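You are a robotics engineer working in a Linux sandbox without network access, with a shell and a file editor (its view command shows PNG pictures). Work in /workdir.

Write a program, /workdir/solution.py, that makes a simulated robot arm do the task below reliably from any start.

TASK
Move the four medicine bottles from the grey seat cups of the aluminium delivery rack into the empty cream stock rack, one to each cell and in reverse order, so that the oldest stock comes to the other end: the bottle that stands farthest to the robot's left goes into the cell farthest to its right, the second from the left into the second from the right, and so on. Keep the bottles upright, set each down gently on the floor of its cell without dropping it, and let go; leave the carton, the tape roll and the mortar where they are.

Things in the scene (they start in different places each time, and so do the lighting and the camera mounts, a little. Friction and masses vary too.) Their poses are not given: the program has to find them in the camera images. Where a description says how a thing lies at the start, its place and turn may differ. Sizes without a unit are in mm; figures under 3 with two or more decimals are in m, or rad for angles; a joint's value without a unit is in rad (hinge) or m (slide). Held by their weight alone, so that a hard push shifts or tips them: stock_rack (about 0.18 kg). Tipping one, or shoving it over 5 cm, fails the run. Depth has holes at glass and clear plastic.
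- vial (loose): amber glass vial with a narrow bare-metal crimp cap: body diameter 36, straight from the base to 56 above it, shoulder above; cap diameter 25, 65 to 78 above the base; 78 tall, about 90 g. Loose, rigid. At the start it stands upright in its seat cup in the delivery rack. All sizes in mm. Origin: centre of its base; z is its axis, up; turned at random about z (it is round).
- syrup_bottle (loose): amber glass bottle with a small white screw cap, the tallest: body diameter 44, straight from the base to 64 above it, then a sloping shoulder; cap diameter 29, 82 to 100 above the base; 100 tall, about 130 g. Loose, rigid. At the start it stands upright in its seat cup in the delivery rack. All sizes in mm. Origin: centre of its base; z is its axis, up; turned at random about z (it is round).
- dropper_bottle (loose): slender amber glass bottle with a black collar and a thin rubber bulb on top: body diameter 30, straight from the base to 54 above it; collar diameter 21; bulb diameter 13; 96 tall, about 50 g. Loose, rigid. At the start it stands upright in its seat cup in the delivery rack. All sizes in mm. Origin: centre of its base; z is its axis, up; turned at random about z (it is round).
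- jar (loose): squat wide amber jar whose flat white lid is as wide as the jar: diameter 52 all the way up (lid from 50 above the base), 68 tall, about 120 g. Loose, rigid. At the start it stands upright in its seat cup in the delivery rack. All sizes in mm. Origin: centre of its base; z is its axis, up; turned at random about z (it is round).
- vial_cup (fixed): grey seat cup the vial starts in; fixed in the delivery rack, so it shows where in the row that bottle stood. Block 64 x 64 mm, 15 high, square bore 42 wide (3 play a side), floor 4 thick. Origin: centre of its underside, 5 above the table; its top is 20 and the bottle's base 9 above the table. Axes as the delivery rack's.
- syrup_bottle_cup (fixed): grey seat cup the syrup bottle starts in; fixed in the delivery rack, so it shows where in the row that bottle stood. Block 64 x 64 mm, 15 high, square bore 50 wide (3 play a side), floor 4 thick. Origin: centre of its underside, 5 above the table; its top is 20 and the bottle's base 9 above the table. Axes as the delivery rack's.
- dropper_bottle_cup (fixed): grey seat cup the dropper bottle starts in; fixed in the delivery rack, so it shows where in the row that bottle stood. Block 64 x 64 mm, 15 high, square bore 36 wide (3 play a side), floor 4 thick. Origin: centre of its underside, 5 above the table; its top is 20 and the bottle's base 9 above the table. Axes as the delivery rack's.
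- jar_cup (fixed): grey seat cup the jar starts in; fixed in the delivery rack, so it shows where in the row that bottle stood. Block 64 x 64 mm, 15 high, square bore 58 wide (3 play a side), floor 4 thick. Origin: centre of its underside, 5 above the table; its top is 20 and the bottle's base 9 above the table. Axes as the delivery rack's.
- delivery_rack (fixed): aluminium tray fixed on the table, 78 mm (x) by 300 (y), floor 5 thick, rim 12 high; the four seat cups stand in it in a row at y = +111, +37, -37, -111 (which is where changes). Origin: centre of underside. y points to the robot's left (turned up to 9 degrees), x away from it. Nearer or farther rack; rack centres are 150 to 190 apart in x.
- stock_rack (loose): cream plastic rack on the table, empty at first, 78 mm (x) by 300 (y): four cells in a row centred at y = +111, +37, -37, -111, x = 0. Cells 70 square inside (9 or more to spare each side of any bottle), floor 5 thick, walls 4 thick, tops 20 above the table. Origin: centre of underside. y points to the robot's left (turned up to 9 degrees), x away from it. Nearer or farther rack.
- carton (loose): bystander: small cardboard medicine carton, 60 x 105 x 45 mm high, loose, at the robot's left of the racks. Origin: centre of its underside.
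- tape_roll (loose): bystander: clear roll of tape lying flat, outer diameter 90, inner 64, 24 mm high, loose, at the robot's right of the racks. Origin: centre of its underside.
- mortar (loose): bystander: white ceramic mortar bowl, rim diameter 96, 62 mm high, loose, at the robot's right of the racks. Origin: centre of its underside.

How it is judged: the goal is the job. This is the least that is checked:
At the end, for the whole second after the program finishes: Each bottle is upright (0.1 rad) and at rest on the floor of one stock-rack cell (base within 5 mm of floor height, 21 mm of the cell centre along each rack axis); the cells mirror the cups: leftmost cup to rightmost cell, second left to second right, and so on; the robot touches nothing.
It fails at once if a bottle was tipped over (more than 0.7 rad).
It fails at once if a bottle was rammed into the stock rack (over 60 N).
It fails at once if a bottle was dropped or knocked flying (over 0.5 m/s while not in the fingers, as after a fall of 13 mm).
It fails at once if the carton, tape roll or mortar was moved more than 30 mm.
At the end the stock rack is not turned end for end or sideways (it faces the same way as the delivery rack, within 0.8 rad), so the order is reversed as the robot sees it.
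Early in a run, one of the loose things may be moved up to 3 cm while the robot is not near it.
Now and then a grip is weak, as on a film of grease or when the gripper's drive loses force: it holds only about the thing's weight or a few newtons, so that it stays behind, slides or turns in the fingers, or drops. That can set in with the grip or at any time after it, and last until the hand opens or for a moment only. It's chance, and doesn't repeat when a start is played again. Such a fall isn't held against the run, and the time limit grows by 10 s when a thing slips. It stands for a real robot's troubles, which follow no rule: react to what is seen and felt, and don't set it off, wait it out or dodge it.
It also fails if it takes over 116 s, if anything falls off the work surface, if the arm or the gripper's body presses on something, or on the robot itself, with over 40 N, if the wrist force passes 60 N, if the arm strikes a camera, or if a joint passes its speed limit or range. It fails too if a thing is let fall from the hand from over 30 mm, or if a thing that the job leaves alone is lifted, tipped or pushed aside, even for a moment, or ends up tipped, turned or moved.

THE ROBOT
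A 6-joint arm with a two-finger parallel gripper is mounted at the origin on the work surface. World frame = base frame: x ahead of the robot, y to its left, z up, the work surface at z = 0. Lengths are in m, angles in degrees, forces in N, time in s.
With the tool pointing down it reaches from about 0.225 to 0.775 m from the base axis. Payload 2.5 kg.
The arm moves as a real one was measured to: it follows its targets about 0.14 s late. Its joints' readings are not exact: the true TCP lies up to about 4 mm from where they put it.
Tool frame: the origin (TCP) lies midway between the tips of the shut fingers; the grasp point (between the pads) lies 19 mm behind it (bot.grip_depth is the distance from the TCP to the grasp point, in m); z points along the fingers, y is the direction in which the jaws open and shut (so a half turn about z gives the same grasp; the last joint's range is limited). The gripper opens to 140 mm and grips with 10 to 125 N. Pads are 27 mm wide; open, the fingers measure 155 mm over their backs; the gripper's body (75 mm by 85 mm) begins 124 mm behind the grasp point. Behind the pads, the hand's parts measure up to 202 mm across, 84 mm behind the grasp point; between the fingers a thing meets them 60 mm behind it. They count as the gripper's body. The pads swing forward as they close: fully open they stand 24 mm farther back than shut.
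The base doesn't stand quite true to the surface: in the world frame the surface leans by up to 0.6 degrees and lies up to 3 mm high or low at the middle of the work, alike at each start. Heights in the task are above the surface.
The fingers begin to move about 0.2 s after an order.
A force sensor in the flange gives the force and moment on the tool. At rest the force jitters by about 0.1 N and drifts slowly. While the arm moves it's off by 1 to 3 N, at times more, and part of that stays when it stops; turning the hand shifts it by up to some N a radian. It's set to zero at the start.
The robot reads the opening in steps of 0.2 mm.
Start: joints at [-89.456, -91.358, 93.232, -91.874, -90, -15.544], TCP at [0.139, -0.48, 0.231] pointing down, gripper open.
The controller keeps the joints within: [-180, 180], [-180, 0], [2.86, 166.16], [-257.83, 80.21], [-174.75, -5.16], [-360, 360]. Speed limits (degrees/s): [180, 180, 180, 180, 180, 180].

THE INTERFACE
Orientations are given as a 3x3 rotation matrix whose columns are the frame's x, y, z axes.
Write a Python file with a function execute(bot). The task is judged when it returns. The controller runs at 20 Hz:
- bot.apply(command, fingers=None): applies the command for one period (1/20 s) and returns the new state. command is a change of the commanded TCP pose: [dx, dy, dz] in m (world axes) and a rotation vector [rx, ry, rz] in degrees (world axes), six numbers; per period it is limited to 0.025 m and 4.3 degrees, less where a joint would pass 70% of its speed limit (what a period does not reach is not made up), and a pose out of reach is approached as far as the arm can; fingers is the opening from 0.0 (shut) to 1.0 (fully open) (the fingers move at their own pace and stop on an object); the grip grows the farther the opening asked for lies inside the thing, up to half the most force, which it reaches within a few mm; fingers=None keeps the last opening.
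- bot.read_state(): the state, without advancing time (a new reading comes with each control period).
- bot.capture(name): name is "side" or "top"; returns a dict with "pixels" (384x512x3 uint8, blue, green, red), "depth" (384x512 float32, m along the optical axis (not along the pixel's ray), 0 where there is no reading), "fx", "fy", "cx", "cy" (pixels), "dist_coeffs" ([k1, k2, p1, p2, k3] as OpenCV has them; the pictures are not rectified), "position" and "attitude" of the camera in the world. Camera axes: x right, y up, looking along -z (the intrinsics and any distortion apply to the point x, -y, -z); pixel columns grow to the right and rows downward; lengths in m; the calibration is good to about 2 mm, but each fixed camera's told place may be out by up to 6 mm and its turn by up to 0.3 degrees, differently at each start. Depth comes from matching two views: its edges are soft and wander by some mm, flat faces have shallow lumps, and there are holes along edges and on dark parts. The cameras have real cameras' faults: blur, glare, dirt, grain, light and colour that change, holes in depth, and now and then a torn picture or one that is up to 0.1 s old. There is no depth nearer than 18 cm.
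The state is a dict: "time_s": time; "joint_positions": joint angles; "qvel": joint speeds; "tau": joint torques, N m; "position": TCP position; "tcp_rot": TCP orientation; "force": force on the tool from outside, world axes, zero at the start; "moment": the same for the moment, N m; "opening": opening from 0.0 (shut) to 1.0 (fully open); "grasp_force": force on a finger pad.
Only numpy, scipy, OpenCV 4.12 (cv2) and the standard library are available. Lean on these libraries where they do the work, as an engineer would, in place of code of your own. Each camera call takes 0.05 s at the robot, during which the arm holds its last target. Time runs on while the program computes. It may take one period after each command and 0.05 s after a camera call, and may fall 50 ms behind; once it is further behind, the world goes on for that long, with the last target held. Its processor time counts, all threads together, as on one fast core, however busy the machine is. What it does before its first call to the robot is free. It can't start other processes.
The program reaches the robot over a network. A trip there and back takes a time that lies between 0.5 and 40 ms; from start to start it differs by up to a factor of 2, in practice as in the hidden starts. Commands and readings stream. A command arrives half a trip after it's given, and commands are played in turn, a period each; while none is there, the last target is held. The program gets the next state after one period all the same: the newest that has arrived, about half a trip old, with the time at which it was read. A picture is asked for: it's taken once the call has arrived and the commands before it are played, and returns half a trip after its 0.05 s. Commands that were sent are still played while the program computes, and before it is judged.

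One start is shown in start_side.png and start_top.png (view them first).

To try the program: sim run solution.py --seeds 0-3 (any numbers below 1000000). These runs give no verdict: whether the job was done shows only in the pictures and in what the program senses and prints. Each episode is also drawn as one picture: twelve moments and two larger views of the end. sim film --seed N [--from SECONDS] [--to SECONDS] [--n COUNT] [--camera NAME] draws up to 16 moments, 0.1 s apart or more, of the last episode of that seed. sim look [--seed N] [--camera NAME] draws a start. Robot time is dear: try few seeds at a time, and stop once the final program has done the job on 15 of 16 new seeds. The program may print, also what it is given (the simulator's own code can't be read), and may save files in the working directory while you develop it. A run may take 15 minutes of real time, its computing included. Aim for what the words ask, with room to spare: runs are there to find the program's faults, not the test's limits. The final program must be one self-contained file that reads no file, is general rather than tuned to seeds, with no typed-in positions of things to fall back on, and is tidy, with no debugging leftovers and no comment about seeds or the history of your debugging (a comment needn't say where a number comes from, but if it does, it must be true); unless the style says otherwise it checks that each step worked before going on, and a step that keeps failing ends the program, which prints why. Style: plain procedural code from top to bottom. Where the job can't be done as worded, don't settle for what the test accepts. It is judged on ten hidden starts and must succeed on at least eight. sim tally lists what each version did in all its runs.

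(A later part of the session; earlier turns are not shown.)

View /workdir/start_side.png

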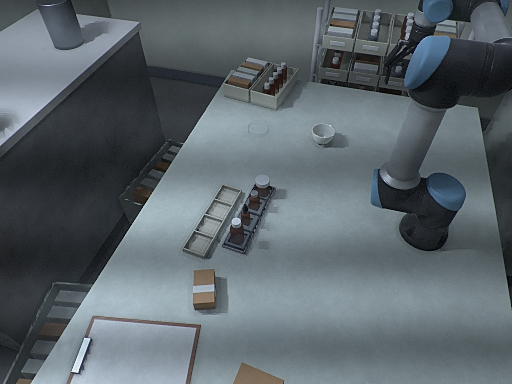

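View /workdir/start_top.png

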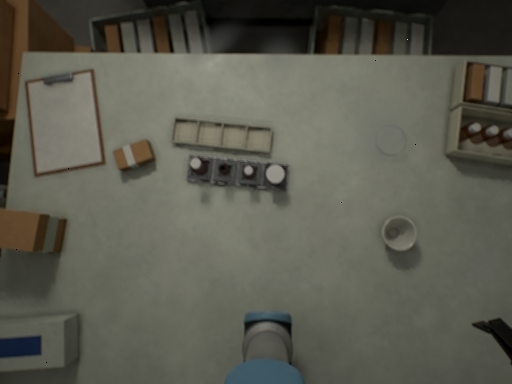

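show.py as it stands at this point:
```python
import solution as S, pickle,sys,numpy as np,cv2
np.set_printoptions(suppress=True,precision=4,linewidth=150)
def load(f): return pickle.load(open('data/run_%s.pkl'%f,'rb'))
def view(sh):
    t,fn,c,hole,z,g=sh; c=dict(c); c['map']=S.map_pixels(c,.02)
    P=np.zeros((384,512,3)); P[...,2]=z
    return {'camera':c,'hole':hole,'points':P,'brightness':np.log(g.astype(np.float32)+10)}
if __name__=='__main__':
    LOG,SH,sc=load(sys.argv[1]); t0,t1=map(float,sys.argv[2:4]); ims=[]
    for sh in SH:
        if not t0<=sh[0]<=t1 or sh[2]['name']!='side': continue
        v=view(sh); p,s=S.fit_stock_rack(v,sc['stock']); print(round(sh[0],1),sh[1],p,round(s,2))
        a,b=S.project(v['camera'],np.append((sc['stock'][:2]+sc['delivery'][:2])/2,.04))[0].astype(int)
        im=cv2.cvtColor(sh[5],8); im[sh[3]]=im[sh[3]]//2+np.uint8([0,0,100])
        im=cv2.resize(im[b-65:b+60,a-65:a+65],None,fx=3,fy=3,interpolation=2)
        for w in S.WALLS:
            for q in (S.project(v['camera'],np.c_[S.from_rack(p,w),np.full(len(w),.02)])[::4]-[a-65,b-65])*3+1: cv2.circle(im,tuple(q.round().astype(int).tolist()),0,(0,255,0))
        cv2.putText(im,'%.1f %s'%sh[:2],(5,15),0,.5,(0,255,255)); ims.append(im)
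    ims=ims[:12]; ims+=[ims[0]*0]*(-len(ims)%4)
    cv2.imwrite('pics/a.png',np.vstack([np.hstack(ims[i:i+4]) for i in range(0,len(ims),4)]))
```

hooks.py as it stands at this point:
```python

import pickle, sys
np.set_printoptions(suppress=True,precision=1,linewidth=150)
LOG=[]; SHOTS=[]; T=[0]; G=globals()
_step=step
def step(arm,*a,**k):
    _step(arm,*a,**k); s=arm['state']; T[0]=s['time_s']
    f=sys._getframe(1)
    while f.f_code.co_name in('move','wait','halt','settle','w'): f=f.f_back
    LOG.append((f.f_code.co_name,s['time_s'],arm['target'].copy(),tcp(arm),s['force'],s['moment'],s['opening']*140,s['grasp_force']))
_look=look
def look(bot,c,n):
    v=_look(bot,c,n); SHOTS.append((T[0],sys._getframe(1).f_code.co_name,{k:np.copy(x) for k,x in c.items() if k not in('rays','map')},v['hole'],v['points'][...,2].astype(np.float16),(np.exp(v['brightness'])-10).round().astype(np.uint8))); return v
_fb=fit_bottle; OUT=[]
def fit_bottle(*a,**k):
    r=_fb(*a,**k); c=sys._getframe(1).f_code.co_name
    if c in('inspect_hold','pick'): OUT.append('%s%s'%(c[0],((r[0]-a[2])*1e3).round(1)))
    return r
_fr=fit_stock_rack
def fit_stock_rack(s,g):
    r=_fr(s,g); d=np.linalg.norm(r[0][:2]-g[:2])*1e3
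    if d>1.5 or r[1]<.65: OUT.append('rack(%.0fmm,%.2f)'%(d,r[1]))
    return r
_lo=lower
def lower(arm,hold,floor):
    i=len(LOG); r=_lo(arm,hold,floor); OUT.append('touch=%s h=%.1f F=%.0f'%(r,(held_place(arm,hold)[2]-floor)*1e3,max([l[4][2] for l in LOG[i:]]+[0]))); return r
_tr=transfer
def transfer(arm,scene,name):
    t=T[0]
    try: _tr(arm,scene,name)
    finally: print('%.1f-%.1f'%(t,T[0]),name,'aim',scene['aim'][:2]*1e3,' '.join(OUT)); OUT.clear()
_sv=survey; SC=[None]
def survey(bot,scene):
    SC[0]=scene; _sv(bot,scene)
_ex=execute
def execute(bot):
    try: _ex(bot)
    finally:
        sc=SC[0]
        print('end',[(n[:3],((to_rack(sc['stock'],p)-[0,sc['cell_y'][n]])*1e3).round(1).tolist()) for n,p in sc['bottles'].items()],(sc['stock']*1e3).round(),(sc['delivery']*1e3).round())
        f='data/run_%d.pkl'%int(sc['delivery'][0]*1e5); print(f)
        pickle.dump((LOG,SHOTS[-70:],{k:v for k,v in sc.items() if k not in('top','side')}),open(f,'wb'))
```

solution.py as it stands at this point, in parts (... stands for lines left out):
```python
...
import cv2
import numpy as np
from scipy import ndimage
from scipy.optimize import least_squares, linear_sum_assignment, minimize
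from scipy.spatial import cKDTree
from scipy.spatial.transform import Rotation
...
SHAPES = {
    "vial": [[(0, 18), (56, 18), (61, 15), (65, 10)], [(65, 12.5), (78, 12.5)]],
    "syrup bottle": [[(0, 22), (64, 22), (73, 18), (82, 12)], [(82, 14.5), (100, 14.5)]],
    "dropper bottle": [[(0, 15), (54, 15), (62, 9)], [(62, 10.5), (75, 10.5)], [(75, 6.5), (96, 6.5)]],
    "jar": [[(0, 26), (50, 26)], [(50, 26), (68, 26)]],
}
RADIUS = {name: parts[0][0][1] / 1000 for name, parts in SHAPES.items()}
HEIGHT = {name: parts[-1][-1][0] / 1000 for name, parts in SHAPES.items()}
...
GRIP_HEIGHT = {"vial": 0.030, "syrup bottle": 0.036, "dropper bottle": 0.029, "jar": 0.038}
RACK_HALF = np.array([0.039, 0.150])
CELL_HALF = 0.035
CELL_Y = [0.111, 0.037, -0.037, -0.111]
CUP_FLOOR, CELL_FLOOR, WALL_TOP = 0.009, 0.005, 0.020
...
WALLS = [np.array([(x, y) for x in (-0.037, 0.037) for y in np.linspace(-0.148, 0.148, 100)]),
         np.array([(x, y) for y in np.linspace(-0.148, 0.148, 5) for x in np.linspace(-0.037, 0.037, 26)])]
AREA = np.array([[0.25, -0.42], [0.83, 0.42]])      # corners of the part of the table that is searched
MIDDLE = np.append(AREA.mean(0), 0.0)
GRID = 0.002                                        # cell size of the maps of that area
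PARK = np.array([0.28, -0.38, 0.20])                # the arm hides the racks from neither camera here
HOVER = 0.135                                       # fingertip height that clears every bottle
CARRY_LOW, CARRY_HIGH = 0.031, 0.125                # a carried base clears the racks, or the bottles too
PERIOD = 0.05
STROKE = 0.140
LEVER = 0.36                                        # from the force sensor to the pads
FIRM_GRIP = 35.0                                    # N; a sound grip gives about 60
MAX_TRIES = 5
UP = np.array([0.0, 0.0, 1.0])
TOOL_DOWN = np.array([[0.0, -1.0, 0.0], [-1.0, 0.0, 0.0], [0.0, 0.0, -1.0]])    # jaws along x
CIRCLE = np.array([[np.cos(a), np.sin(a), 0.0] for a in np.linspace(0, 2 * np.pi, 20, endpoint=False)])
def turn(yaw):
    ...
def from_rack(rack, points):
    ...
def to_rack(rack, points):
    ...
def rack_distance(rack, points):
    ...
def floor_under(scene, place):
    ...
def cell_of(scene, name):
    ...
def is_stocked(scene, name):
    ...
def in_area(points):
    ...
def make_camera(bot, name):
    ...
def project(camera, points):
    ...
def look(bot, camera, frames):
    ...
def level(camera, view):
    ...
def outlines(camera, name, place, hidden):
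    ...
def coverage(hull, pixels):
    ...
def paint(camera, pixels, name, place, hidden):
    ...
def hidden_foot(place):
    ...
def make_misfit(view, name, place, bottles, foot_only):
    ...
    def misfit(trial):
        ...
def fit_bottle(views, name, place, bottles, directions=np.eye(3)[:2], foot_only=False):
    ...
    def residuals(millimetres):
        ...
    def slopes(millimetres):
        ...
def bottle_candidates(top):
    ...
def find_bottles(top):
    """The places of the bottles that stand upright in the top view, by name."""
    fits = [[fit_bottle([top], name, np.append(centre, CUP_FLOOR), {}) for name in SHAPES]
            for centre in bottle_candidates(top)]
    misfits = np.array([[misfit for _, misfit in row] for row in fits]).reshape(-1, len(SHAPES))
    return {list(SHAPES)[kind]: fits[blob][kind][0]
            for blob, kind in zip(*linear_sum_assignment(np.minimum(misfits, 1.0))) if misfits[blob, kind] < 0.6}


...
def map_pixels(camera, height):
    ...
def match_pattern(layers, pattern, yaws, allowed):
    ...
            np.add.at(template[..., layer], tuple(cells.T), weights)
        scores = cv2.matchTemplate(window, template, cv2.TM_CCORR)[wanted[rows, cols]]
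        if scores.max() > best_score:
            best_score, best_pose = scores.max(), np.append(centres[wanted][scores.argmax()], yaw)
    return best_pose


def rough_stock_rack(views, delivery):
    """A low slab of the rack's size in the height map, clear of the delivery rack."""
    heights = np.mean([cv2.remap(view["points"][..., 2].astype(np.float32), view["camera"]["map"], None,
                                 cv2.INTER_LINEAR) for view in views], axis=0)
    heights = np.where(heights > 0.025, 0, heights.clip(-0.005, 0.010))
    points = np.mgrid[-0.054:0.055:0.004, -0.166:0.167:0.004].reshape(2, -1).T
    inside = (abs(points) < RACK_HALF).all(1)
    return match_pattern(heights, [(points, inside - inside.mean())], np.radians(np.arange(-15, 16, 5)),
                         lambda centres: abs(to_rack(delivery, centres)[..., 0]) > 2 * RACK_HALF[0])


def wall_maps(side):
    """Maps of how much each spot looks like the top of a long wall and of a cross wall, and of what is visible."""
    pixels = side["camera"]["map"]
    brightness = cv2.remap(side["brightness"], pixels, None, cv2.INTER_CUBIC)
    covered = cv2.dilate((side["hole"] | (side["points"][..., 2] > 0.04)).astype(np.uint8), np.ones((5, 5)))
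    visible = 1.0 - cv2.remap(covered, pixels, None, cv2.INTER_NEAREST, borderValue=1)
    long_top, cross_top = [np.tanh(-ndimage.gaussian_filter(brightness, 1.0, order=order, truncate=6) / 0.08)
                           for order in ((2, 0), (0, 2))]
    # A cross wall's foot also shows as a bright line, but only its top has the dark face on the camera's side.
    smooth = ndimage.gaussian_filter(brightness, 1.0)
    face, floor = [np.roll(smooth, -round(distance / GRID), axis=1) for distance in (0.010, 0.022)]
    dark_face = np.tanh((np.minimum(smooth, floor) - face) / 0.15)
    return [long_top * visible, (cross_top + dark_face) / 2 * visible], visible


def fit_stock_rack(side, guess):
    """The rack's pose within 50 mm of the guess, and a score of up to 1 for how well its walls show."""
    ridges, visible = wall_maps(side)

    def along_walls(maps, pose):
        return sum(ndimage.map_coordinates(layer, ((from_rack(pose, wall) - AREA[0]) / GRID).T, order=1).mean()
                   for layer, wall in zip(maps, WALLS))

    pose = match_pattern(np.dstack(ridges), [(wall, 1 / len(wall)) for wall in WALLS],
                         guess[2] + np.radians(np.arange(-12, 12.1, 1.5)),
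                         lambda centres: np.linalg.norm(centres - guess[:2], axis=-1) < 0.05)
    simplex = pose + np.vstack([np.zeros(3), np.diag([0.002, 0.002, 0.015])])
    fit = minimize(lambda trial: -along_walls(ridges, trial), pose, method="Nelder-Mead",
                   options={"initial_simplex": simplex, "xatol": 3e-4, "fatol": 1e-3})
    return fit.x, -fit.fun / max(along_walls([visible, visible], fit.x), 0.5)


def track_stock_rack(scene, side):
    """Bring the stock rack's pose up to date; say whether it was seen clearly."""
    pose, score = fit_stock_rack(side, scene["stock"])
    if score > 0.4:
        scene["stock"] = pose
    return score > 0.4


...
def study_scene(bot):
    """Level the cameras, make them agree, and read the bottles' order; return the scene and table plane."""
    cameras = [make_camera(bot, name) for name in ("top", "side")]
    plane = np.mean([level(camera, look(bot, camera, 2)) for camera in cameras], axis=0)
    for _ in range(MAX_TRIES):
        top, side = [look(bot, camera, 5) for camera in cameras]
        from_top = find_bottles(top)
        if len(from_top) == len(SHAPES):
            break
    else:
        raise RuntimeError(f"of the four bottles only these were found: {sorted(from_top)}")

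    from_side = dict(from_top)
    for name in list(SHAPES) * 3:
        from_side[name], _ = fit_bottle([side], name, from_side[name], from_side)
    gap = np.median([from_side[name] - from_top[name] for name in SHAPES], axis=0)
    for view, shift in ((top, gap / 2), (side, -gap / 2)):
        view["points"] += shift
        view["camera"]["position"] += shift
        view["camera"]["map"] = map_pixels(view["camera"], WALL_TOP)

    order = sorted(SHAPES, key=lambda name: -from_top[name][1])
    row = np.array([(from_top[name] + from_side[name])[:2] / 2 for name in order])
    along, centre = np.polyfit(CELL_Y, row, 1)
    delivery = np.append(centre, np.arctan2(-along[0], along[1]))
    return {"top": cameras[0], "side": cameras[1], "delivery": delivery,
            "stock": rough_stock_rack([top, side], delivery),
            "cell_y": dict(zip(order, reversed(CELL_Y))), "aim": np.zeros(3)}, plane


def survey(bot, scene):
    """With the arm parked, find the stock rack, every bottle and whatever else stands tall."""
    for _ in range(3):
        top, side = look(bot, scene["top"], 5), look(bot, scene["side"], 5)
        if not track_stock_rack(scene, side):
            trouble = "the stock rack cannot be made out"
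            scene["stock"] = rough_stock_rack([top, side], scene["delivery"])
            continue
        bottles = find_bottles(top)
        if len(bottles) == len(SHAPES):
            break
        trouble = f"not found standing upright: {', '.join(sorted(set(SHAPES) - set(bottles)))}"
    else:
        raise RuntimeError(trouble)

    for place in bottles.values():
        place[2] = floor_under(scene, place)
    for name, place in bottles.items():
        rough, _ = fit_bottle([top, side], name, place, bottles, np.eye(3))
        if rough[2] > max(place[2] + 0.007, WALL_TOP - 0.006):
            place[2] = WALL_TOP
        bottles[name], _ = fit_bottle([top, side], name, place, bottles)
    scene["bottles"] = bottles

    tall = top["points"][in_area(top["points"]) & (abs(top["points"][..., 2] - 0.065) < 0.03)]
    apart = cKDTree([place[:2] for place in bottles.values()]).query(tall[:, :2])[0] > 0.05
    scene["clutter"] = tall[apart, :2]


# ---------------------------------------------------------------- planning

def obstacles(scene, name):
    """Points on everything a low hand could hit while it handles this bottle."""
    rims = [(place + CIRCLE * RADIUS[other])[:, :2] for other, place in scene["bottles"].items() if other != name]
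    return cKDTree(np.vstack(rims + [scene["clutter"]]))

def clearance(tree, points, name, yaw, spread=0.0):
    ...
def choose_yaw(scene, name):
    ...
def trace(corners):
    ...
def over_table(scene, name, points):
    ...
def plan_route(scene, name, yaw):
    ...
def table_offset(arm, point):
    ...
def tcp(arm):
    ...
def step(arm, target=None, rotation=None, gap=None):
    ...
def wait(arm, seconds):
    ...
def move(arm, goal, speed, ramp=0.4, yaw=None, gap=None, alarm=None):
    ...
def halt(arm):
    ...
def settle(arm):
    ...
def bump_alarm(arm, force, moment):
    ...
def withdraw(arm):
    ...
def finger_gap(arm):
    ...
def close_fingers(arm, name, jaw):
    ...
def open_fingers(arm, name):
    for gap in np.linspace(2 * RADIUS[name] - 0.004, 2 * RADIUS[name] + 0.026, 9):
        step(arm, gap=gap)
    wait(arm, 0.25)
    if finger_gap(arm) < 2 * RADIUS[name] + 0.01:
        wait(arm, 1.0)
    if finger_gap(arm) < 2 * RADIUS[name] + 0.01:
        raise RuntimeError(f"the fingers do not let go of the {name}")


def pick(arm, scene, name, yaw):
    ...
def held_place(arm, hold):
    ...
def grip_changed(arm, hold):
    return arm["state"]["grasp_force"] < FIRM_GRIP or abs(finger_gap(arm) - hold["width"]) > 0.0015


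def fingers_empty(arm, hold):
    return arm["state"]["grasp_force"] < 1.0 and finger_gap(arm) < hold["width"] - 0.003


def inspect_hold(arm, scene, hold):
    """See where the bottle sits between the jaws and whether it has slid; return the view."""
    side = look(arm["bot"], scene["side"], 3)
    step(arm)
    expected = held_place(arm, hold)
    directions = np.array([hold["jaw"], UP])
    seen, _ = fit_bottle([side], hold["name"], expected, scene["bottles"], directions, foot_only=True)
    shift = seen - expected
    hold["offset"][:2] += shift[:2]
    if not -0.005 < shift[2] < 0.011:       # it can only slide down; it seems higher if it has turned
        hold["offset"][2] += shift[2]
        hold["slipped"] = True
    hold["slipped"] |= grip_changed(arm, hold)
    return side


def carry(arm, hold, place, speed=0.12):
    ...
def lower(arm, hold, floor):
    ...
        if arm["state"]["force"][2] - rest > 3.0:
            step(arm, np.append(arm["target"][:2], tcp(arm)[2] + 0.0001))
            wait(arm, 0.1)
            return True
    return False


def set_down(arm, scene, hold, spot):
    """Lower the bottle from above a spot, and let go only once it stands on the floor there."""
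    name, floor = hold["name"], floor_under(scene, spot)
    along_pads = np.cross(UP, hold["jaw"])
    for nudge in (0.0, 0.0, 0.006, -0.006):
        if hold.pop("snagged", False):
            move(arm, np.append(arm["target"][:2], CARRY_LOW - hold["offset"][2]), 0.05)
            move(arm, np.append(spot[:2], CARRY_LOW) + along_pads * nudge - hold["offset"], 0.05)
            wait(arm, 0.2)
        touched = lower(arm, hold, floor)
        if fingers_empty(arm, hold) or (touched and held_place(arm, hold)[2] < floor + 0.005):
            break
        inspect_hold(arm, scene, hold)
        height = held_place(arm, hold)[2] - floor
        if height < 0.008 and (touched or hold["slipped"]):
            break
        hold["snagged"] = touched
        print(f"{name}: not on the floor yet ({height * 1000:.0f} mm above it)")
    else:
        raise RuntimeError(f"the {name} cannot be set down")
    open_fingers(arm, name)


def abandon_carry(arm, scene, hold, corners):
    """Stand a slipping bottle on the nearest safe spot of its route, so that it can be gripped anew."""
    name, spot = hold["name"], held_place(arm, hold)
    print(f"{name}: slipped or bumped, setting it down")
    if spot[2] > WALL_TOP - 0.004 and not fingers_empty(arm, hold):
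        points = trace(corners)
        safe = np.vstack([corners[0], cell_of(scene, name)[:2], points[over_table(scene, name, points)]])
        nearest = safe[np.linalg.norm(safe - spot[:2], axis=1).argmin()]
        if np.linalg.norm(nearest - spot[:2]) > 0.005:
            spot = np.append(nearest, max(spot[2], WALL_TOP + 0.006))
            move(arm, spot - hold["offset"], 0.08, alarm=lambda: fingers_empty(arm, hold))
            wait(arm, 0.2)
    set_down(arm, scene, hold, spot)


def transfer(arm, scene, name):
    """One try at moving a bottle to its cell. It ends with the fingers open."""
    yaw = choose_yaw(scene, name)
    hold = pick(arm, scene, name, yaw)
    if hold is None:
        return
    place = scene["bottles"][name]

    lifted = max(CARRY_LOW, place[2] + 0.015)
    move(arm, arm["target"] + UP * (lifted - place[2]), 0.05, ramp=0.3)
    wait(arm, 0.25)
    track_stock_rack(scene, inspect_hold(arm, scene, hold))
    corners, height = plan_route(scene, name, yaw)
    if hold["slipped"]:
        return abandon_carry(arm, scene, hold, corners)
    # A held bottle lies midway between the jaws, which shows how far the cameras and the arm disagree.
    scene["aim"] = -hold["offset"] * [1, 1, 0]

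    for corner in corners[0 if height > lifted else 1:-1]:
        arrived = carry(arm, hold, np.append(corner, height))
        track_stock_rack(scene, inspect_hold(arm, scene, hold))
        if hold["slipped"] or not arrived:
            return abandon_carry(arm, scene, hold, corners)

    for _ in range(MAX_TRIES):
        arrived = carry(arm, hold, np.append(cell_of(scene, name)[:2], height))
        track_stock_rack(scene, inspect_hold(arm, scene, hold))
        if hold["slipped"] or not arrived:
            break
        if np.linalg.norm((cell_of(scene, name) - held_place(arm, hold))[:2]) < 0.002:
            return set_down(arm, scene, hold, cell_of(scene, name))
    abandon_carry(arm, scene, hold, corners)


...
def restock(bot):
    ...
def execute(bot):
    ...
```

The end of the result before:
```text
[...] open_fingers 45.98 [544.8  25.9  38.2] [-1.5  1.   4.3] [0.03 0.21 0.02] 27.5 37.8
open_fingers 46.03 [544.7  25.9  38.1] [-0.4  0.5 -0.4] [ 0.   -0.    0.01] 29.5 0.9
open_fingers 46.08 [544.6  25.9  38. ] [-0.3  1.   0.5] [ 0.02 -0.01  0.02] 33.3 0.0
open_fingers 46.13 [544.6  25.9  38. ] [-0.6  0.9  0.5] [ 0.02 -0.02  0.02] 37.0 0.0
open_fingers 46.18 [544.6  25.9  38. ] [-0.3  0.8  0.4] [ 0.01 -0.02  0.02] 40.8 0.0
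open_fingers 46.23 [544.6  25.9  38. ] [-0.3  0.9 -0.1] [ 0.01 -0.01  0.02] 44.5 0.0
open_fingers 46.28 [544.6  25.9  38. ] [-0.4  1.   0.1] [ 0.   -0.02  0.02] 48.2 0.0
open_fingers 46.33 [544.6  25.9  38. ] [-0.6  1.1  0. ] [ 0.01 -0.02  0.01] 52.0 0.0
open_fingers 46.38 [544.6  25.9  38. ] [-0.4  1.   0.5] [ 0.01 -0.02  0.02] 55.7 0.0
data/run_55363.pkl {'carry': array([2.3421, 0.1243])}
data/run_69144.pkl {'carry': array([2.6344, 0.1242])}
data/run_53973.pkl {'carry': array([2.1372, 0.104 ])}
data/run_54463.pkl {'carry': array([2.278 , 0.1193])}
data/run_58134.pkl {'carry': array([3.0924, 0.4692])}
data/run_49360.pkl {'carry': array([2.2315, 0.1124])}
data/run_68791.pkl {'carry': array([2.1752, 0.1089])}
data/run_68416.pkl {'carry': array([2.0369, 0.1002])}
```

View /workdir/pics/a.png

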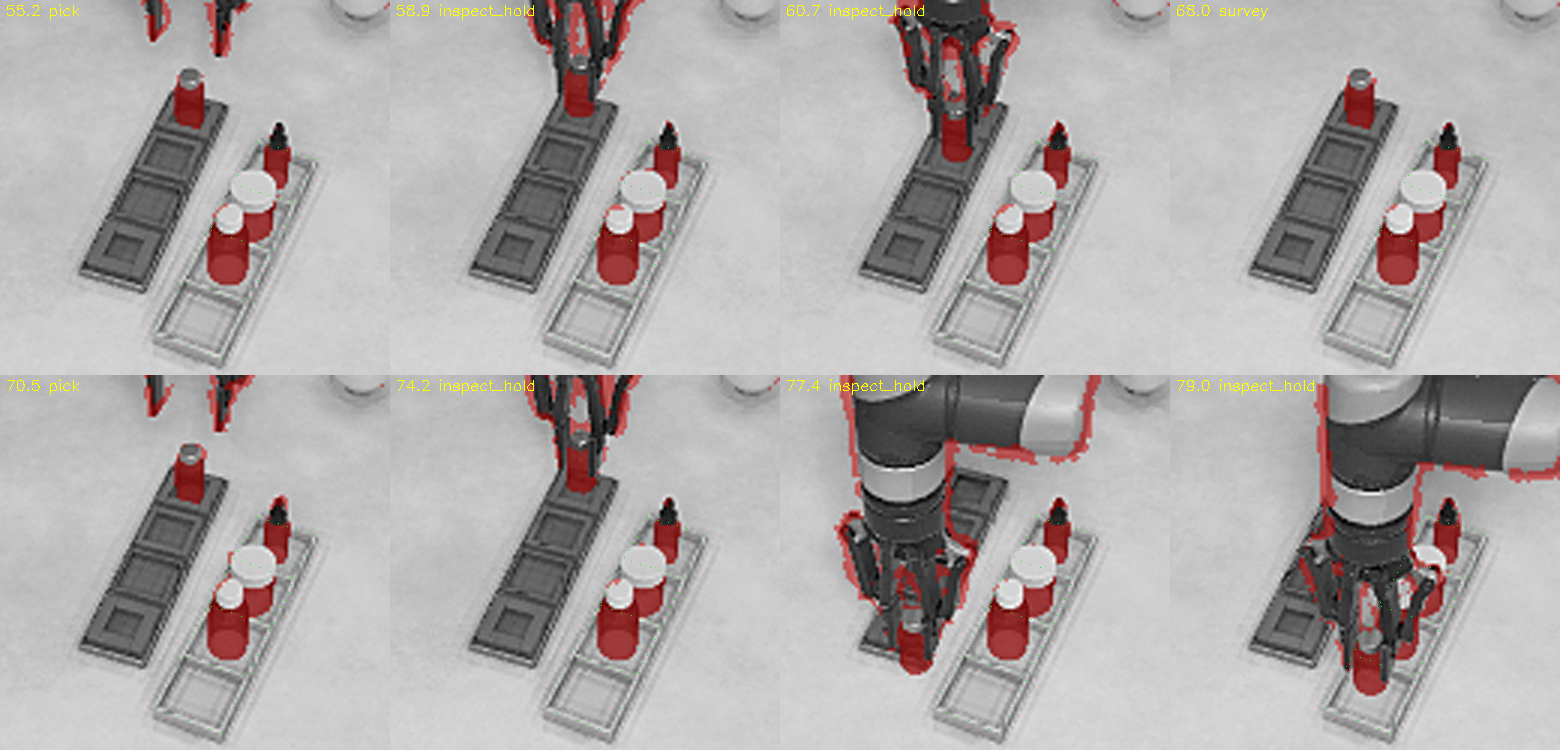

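```bash
cd /workdir; cat > t6.py <<'E'
from show import *
import glob
def full(sh):
    v=view(sh); c=v['camera']; r,cc=np.indices((384,512),dtype=np.float32)
    fl=cv2.undistortPoints(np.dstack([cc,r]).reshape(-1,1,2),c['matrix'],c['distortion']); c['rays']=np.dstack([fl.reshape(384,512,2),np.ones_like(r)])
    d=c['rays']@c['axes'].T; v['points']=c['position']+d*((sh[4]-c['position'][2])/d[...,2])[...,None]; v['points'][v['hole']]=0
    return v
if __name__=='__main__':
  M={};Z={};J={}
  for f in sorted(glob.glob('data/run*')):
    LOG,SH,sc=pickle.load(open(f,'rb')); sv=[s for s in SH if s[1]=='survey']; first=True
    for a,b in zip(sv[::2],sv[1::2]):
        top,side=full(a),full(b); B=S.find_bottles(top)
        if first:
            g=S.rough_stock_rack([top,side],sc['delivery']); print(f,(S.fit_stock_rack(side,g)[0]-g)*1e3); first=False
        for n,p in B.items(): M.setdefault(n,[]).append(S.fit_bottle([top],n,p,{})[1])
        for p in B.values(): p[2]=S.floor_under(sc,p)
        for n,p in B.items():
            q,c=S.fit_bottle([top,side],n,p,B,np.eye(3)); Z.setdefault((n,p[2]),[]).append((q-p)[2]*1e3); J.setdefault(n,[]).append(c)
  for n in M: print(n,np.percentile(M[n],[0,50,90,100]),np.percentile(J[n],[0,50,90,100]))
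  for k in sorted(Z): print(k,np.percentile(Z[k],[0,50,100]))
E
python3 t6.py
```

```text
data/run_49360.pkl [ 2.9313 -0.1803 43.5708]
data/run_53973.pkl [  1.2236  31.6069 -43.2188]
data/run_54463.pkl [  4.3983  24.3123 -10.5461]
data/run_55363.pkl [-0.3557 -5.2409 34.0956]
data/run_58134.pkl [ 0.2784 -5.5931 38.8121]
data/run_68416.pkl [ -0.467    0.3965 -30.6617]
data/run_68791.pkl [  1.6806  21.6665 -15.0953]
data/run_69144.pkl [ 0.469  -0.8073 13.3987]
dropper bottle [0.1242 0.1929 0.2208 0.2645] [0.1167 0.1802 0.2366 0.2936]
jar [0.1423 0.23   0.4862 0.5184] [0.1045 0.1536 0.1958 0.2176]
vial [0.1014 0.1396 0.1704 0.2086] [0.091  0.1218 0.151  0.1804]
syrup bottle [0.0804 0.1208 0.151  0.1755] [0.0934 0.1222 0.1515 0.2189]
('dropper bottle', np.float64(0.0)) [0.8693 0.8693 0.8693]
('dropper bottle', np.float64(0.005)) [-2.7037  0.622   3.4641]
('dropper bottle', np.float64(0.009)) [-1.5941  0.3951  4.4084]
('jar', np.float64(0.005)) [-0.0578  0.833   2.7839]
('jar', np.float64(0.009)) [-2.5332 -0.0407  1.0696]
('syrup bottle', np.float64(0.005)) [-2.4715  1.2216  3.0062]
('syrup bottle', np.float64(0.009)) [-1.901 -0.214  0.538]
('vial', np.float64(0.005)) [-2.9663  1.702   2.5699]
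('vial', np.float64(0.009)) [-0.6955  0.4818  1.6245]
```

```bash
cd /workdir; python3 - <<'E'
s=open('solution.py').read()
def rep(a,b):
    global s
    assert s.count(a)==1,(a,s.count(a)); s=s.replace(a,b)
def between(a,b,new):
    global s
    i=s.index(a); j=s.index(b,i); s=s[:i]+new+s[j:]
rep("misfits[blob, kind] < 0.6}","misfits[blob, kind] < 0.75}")
rep('"""The places of the bottles that stand upright in the top view, by name."""','"""The places of the bottles in the top view, by name."""')
between("def rough_stock_rack","def wall_maps","")
rep('''def fit_stock_rack(side, guess):
    """The rack's pose within 50 mm of the guess,''','''def fit_stock_rack(side, guess, reach):
    """The rack's pose within reach of the guess,''')
rep("axis=-1) < 0.05)","axis=-1) < reach)")
rep('''def track_stock_rack(scene, side):''','''def find_stock_rack(top, side, delivery):
    """Look for a low slab of the rack's size, clear of the delivery rack, then for its walls."""
    heights = np.mean([cv2.remap(view["points"][..., 2].astype(np.float32), view["camera"]["map"], None,
                                 cv2.INTER_LINEAR) for view in (top, side)], axis=0)
    heights = np.where(heights > 0.025, 0, heights.clip(-0.005, 0.010))
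    points = np.mgrid[-0.054:0.055:0.004, -0.166:0.167:0.004].reshape(2, -1).T
    inside = (abs(points) < RACK_HALF).all(1)
    slab = match_pattern(heights, [(points, inside - inside.mean())], np.radians(np.arange(-15, 16, 5)),
                         lambda centres: abs(to_rack(delivery, centres)[..., 0]) > 2 * RACK_HALF[0])
    return fit_stock_rack(side, slab, 0.09)[0]


def track_stock_rack(scene, side):''')
rep('fit_stock_rack(side, scene["stock"])','fit_stock_rack(side, scene["stock"], 0.05)')
rep("rough_stock_rack([top, side], delivery)","find_stock_rack(top, side, delivery)")
between("def survey","# ---------------------------------------------------------------- planning",'''def standing_bottles(scene, top, side):
    """The places, fitted to both views, of those bottles that stand upright."""
    bottles, standing = find_bottles(top), {}
    for place in bottles.values():
        place[2] = floor_under(scene, place)
    for name, place in bottles.items():
        free, _ = fit_bottle([top, side], name, place, bottles, np.eye(3))
        if free[2] > max(place[2] + 0.007, WALL_TOP - 0.006):
            place[2] = WALL_TOP
        bottles[name], misfit = fit_bottle([top, side], name, place, bottles)
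        if misfit < 0.5:
            standing[name] = bottles[name]
    return standing


def survey(bot, scene):
    """With the arm parked, find the stock rack, every bottle and whatever else stands tall."""
    for _ in range(MAX_TRIES):
        top, side = look(bot, scene["top"], 5), look(bot, scene["side"], 5)
        if not track_stock_rack(scene, side):
            trouble = "the stock rack cannot be made out"
            scene["stock"] = find_stock_rack(top, side, scene["delivery"])
            continue
        bottles = standing_bottles(scene, top, side)
        if len(bottles) == len(SHAPES):
            break
        trouble = f"not found standing upright: {', '.join(sorted(set(SHAPES) - set(bottles)))}"
    else:
        raise RuntimeError(trouble)
    scene["bottles"] = bottles
    tall = top["points"][in_area(top["points"]) & (abs(top["points"][..., 2] - 0.065) < 0.03)]
    apart = cKDTree([place[:2] for place in bottles.values()]).query(tall[:, :2])[0] > 0.05
    scene["clutter"] = tall[apart, :2]


''')
rep("np.linspace(2 * RADIUS[name] - 0.004, 2 * RADIUS[name] + 0.026, 9)","np.linspace(finger_gap(arm) + 0.001, 2 * RADIUS[name] + 0.026, 9)")
rep('''has slid; return the view."""''','''has slid, and where the stock rack now is."""''')
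rep('''    hold["slipped"] |= grip_changed(arm, hold)
    return side
''','''    hold["slipped"] |= grip_changed(arm, hold)
    track_stock_rack(scene, side)
''')
s=s.replace("track_stock_rack(scene, inspect_hold(arm, scene, hold))","inspect_hold(arm, scene, hold)")
between("def set_down","def transfer",'''def set_down(arm, scene, hold, spot):
    """Lower the bottle from above a spot, and let go only once it stands on the floor there."""
    name, floor = hold["name"], floor_under(scene, spot)
    nudges = [0.0, 0.004, -0.004, 0.008, -0.008]        # along the pads, where the side camera sees least
    while True:
        touched = lower(arm, hold, floor)
        if fingers_empty(arm, hold) or (touched and held_place(arm, hold)[2] < floor + 0.005):
            break
        in_stock = to_rack(scene["stock"], spot)
        inspect_hold(arm, scene, hold)
        height = held_place(arm, hold)[2] - floor
        if height < 0.008:
            break
        if not nudges:
            raise RuntimeError(f"the {name} cannot be set down")
        print(f"{name}: caught {height * 1000:.0f} mm above the floor, trying again")
        if floor == CELL_FLOOR:
            spot = from_rack(scene["stock"], in_stock)
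        above = np.append(spot[:2], WALL_TOP + 0.006) + np.cross(UP, hold["jaw"]) * nudges.pop(0) - hold["offset"]
        move(arm, np.append(arm["target"][:2], above[2]), 0.05, ramp=0.2)
        move(arm, above, 0.05, ramp=0.2)
        wait(arm, 0.2)
    open_fingers(arm, name)


def abandon_carry(arm, scene, hold, corners):
    """Stand a slipping bottle on the nearest safe spot of its route, so that it can be gripped anew."""
    name, spot = hold["name"], held_place(arm, hold)
    print(f"{name}: slipped or bumped, setting it down")
    if spot[2] > floor_under(scene, spot) + 0.006 and not fingers_empty(arm, hold):
        points = trace(corners)
        safe = np.vstack([corners[0], cell_of(scene, name)[:2], points[over_table(scene, name, points)]])
        nearest = safe[np.linalg.norm(safe - spot[:2], axis=1).argmin()]
        if np.linalg.norm(nearest - spot[:2]) > 0.005:
            if spot[2] < WALL_TOP + 0.004:
                spot[2] = WALL_TOP + 0.006
                move(arm, spot - hold["offset"], 0.05, ramp=0.15)
            bump = bump_alarm(arm, 8.0, 1.0)
            move(arm, np.append(nearest, spot[2]) - hold["offset"], 0.08, ramp=0.3,
                 alarm=lambda: bump() or fingers_empty(arm, hold))
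            wait(arm, 0.2)
            spot = held_place(arm, hold)
        else:
            spot = nearest
    set_down(arm, scene, hold, spot)


''')
open('solution.py','w').write(s)
h=open('hooks.py').read()
h=h.replace("def fit_stock_rack(s,g):\n    r=_fr(s,g)","def fit_stock_rack(s,g,q):\n    r=_fr(s,g,q)").replace("d>1.5 or r[1]<.65","d>2.5 or r[1]<.5")
open('hooks.py','w').write(h)
E
cat > slip.py <<'E'

# test rig: lets the grip go slack at a chosen point of the first try at some bottles
class Slack:
    def __init__(s,bot): s.b=bot; s.plan=None; s.on=False; s.f=None
    def capture(s,n): return s.b.capture(n)
    def read_state(s): return s.b.read_state()
    def apply(s,c,f=None):
        if f is not None: s.f=f
        p=s.plan
        if p and 'w' not in p and s.st['grasp_force']>55 and f is None: p['w']=s.st['opening']; p['g']=s.st['grasp_force']; p['p0']=s.st['position']
        if p and 'w' in p and 'n' not in p:
            if np.linalg.norm((s.st['position']-p['p0'])[:2])>=p['at']*p['len']: p['n']=0; print('  slack',p['name'],p['mode'],p['at'],'t=%.1f'%s.st['time_s'])
        out=f
        if p and 'n' in p:
            p['n']+=1
            if f is not None: s.plan=None
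            elif p['n']<=p['ticks']: out=(2*RADIUS[p['name']]+0.0002)/.14
            else: out=s.f
        s.st=st=s.b.apply(c,out)
        if s.plan and 'n' in p and p['mode']=='grease' and st['opening']>p['w']-.003:
            st=dict(st,opening=p['w'],grasp_force=p['g'])
        return st
PLANS=PLANSX
_tr2=transfer; DONE=set()
def transfer(arm,scene,name):
    if name not in DONE:
        DONE.add(name); k=len(DONE)-1
        if k in PLANS[0]:
            m,at,ticks=PLANS[0][k]
            arm['bot'].st=arm['state']; arm['bot'].plan=dict(name=name,mode=m,at=at,ticks=ticks,len=np.linalg.norm((cell_of(scene,name)-scene['bottles'][name])[:2]))
    _tr2(arm,scene,name); arm['bot'].plan=None
_ex2=execute
def execute(bot):
    c=bot.capture('top'); import random; random.seed(float(c['position'][0])); random.shuffle(PLANS)
    _ex2(Slack(bot))
E
mk(){ (cat solution.py hooks.py; sed "s/PLANSX/$2/" slip.py) > $1; }
mk s1.py "[{0:('drive',.45,999),1:('grease',0,999),3:('grease',.4,999)}]"; mk s2.py "[{0:('grease',.75,999),2:('drive',.8,999),3:('drive',.1,8)}]"
sim run s1.py --seeds 9-10; sim run s2.py --seeds 11-12
```

```text
seed 9: stopped at 116.01 s: out of time (116.01 s, 6.66 s of it while the program computed)
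  peaks (forces smoothed over 0.04 s; joint_speed as a share of its limit): {'wrist_N': 13.25, 'joint_speed': 0.37}
  printed:
      slack vial drive 0.45 t=12.4
    vial: slipped or bumped, setting it down
    vial: caught 8 mm above the floor, trying again
    vial: caught 9 mm above the floor, trying again
    vial: caught 13 mm above the floor, trying again
    0.0-31.1 vial aim [-2.9 -0.2] rack(31mm,0.50) rack(0mm,0.49) p[-1.6  2.   0. ] i[2.9 0.2 0.3] rack(20mm,0.46) i[-0.2 -0.   1.7] rack(0mm,0.45) i[ -2.   -0.2 -23. ] rack(0mm,0.43) touch=False h=-6.5 F=1 i[ 1.   0.1 15.2] rack(0mm,0.42) touch=False h=-6.5 F=2 i[ 0.5  0.  15.9] rack(0mm,0.42) touch=False h=-6.5 F=1 i[-0.5 -0.  20.4] rack(0mm,0.42) touch=True h=4.1 F=15
    33.4-47.5 vial aim [-3.6 -0.3] rack(1mm,0.46) p[ 0.8 -1.4  0. ] i[0.6 0.  2.1] rack(0mm,0.42) i[0.2 0.  0.6] rack(0mm,0.40) i[-0.1 -0.   1.2] rack(0mm,0.43) touch=True h=-0.2 F=4
      slack dropper bottle grease 0 t=55.1
    dropper bottle: slipped or bumped, setting it down
    49.2-59.7 dropper bottle aim [-3.6 -0.3] rack(1mm,0.46) p[-0.5  3.1  0. ] i[ -0.2  -0.  -19.5] rack(0mm,0.45) touch=False h=-6.5 F=1 i[-1.5 -0.1  9.8] rack(0mm,0.45)
    62.2-77.8 dropper bottle aim [-5.  -0.4] rack(0mm,0.46) p[-1.3  3.   0. ] i[1.4 0.1 1.6] rack(0mm,0.45) i[-1.7 -0.1  0.5] rack(0mm,0.45) i[1.6 0.1 0.5] rack(0mm,0.45) touch=True h=-0.9 F=6
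    79.8-94.7 jar aim [-4.4 -0.4] rack(0mm,0.46) p[-1.2  3.1  0. ] i[-0.5 -0.   0.2] rack(0mm,0.43) i[-0.3 -0.   2.5] rack(1mm,0.43) touch=True h=-1.2 F=7
      slack syrup bottle grease 0.4 t=105.0
    syrup bottle: slipped or bumped, setting it down
    96.7-108.9 syrup bottle aim [-3.5 -0.3] rack(1mm,0.45) p[0.4 1.7 0. ] i[-0.9 -0.1  1. ] rack(0mm,0.41) i[ -1.4  -0.1 -31. ] rack(0mm,0.41) touch=False h=-6.5 F=0 i[0.5 0.  6.8] rack(0mm,0.41)
    111.0-116.0 syrup bottle aim [-3.5 -0.3] rack(0mm,0.46) p[ 1.1 -1.5  0. ]
    end [('syr', [143.2, -47.9]), ('via', [-1.5, 0.9]), ('jar', [-1.3, 2.2]), ('dro', [-0.3, 2.1])] [440. -76. 129.] [697.   6.  80.]
    data/run_69718.pkl
seed 10: stopped at 22.96 s: the force at the wrist passed 60 N (22.96 s, 2.0 s of it while the program computed)
  peaks (forces smoothed over 0.04 s; joint_speed as a share of its limit): {'wrist_N': 64.02, 'joint_speed': 0.45}
  printed:
      slack jar drive 0.45 t=12.9
    jar: slipped or bumped, setting it down
    jar: caught 44 mm above the floor, trying again
    jar: caught 72 mm above the floor, trying again
    0.0-22.9 jar aim [ 3.5 -0.4] rack(3mm,0.75) p[-0.6  0.5  0. ] i[-3.5  0.4  2.8] rack(21mm,0.62) i[-0.9  0.1  1.9] rack(3mm,0.42) i[-3.4  0.4 -2.4] touch=False h=-6.5 F=1 i[ 4.  -0.4 51. ] touch=True h=20.2 F=28 i[-0.3  0.  52.1]
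    end [('jar', [-112.6, 286.7]), ('syr', [-130.1, 139.4]), ('via', [-145.0, -5.5]), ('dro', [-161.4, -152.2])] [692.   3. 107.] [ 548.   55. -111.]
    data/run_54802.pkl
seed 9 drawn, picture: /workdir/pics/film_18_9.png
seed 10 drawn, picture: /workdir/pics/film_18_10.png
2 run
seed 11: ran (120.03 s, 6.6 s of it while the program computed)
  peaks (forces smoothed over 0.04 s; joint_speed as a share of its limit): {'wrist_N': 11.36, 'joint_speed': 0.48}
  printed:
      slack jar grease 0.75 t=11.2
    jar: slipped or bumped, setting it down
    0.0-15.6 jar aim [ 4.1 -0.6] rack(6mm,0.78) p[-0.5 -0.3  0. ] i[-4.1  0.6  4.1] rack(27mm,0.71) i[-0.4  0.1  3.9] i[ -0.9   0.1 -22.5] touch=False h=-6.5 F=1 i[ 0.2 -0.  10.4]
    vial: slipped or bumped, setting it down
    17.8-28.4 vial aim [ 4.1 -0.6] p[-0.9  0.7  0. ] i[  0.5  -0.1 -16.7] touch=False h=-6.5 F=2 i[-0.5  0.1 12. ]
    30.7-44.0 vial aim [ 3.  -0.4] p[-0.7  1.2  0. ] i[ 1.2 -0.2  1.2] i[-3.   0.4  1.4] i[ 1.1 -0.2  1.4] touch=True h=0.6 F=3
      slack dropper bottle drive 0.8 t=56.6
    dropper bottle: slipped or bumped, setting it down
    46.5-61.1 dropper bottle aim [ 2.8 -0.4] p[-1.3  2.5  0. ] i[ 0.2 -0.   0.1] i[-1.7  0.2  1.2] i[  0.4  -0.1 -25.5] touch=False h=-6.5 F=1 i[-1.2  0.2 11.9]
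    dropper bottle: slipped or bumped, setting it down
    63.6-71.7 dropper bottle aim [ 2.8 -0.4] p[-0.9 -2.7  0. ] i[ -2.4   0.3 -25.8] touch=False h=4.8 F=0
    74.2-86.5 dropper bottle aim [ 4.3 -0.6] p[ 0.  -2.4  0. ] i[-1.5  0.2  3.6] i[-0.6  0.1  1.8] touch=True h=0.3 F=4
      slack syrup bottle drive 0.1 t=96.3
    syrup bottle: slipped or bumped, setting it down
    89.2-98.3 syrup bottle aim [ 3.6 -0.5] p[-1.3  2.5  0. ] i[ 0.7 -0.1  1.1] i[  3.6  -0.5 -18.8] touch=True h=3.3 F=12
    100.3-114.9 syrup bottle aim [ 2.7 -0.4] p[-0.1 -1.1  0. ] i[ 0.9 -0.1  0.4] i[-2.8  0.4  6.2] i[-1.3  0.2  5.1] touch=True h=0.7 F=3
    Done: all four bottles stand in their cells, in reverse order.
    end [('syr', [0.6, -1.6]), ('jar', [3.4, -0.3]), ('dro', [0.2, 0.4]), ('via', [2.6, 0.0])] [ 629.  128. -116.] [ 482.   26. -143.]
    data/run_48209.pkl
seed 12: ran (122.19 s, 6.3 s of it while the program computed)
  peaks (forces smoothed over 0.04 s; joint_speed as a share of its limit): {'wrist_N': 6.91, 'joint_speed': 0.42}
  printed:
      slack vial grease 0.75 t=11.9
    vial: slipped or bumped, setting it down
    0.0-14.1 vial aim [ 3.2 -0.3] rack(6mm,0.90) p[-2.   2.4  0. ] i[-3.2  0.3  2.3] rack(16mm,0.91) i[ 1.  -0.1  1.9] i[  4.5  -0.4 -26.5] touch=True h=1.8 F=5
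    16.2-28.0 vial aim [ 2.1 -0.2] p[-0.  -2.4  0. ] i[ 1.1 -0.1  2.3] i[ 0.7 -0.1  2.9] touch=True h=0.0 F=5
    30.2-43.1 syrup bottle aim [ 2.3 -0.2] p[-1.   1.2  0. ] i[-0.2  0.   1.4] i[ 0.1 -0.   3.3] touch=True h=-0.2 F=5
      slack dropper bottle drive 0.8 t=55.5
    dropper bottle: slipped or bumped, setting it down
    45.4-57.7 dropper bottle aim [ 2.1 -0.2] p[-0.9  2.5  0. ] i[ 0.2 -0.   1.9] i[ 1.5 -0.1  1.1] i[-0.6  0.1  5.7] touch=True h=24.6 F=7 i[  1.1  -0.1 -22.7]
    dropper bottle: slipped or bumped, setting it down
    60.1-72.8 dropper bottle aim [ 2.1 -0.2] p[-0.5 -1.   0. ] i[-0.4  0.   3.2] touch=False h=-6.4 F=2 i[ 1.9 -0.2  8.6]
    75.4-87.8 dropper bottle aim [ 1.9 -0.2] p[-0.9 -0.7  0. ] i[ 0.2 -0.   2.4] i[ 0.5 -0.1  2.9] touch=True h=-0.0 F=7
      slack jar drive 0.1 t=97.7
    jar: slipped or bumped, setting it down
    90.3-99.4 jar aim [ 1.6 -0.2] p[-0.5  1.2  0. ] i[ 0.2 -0.   2.8] i[-20.2   2.  -23.6] touch=False h=7.2 F=0
    101.3-117.1 jar aim [ 1.4 -0.1] p[ 0.5 -2.3  0. ] i[ 0.2 -0.   3.2] i[-3.3  0.3  8.4] i[ 1.2 -0.1  9.2] touch=True h=-0.4 F=4
    Done: all four bottles stand in their cells, in reverse order.
    end [('jar', [3.8, -2.1]), ('dro', [1.5, 1.2]), ('syr', [1.0, 0.4]), ('via', [1.0, 0.5])] [ 457.  139. -109.] [624.  38. -98.]
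    data/run_62436.pkl
seed 11 drawn, picture: /workdir/pics/film_20_11.png
seed 12 drawn, picture: /workdir/pics/film_20_12.png
2 run
```

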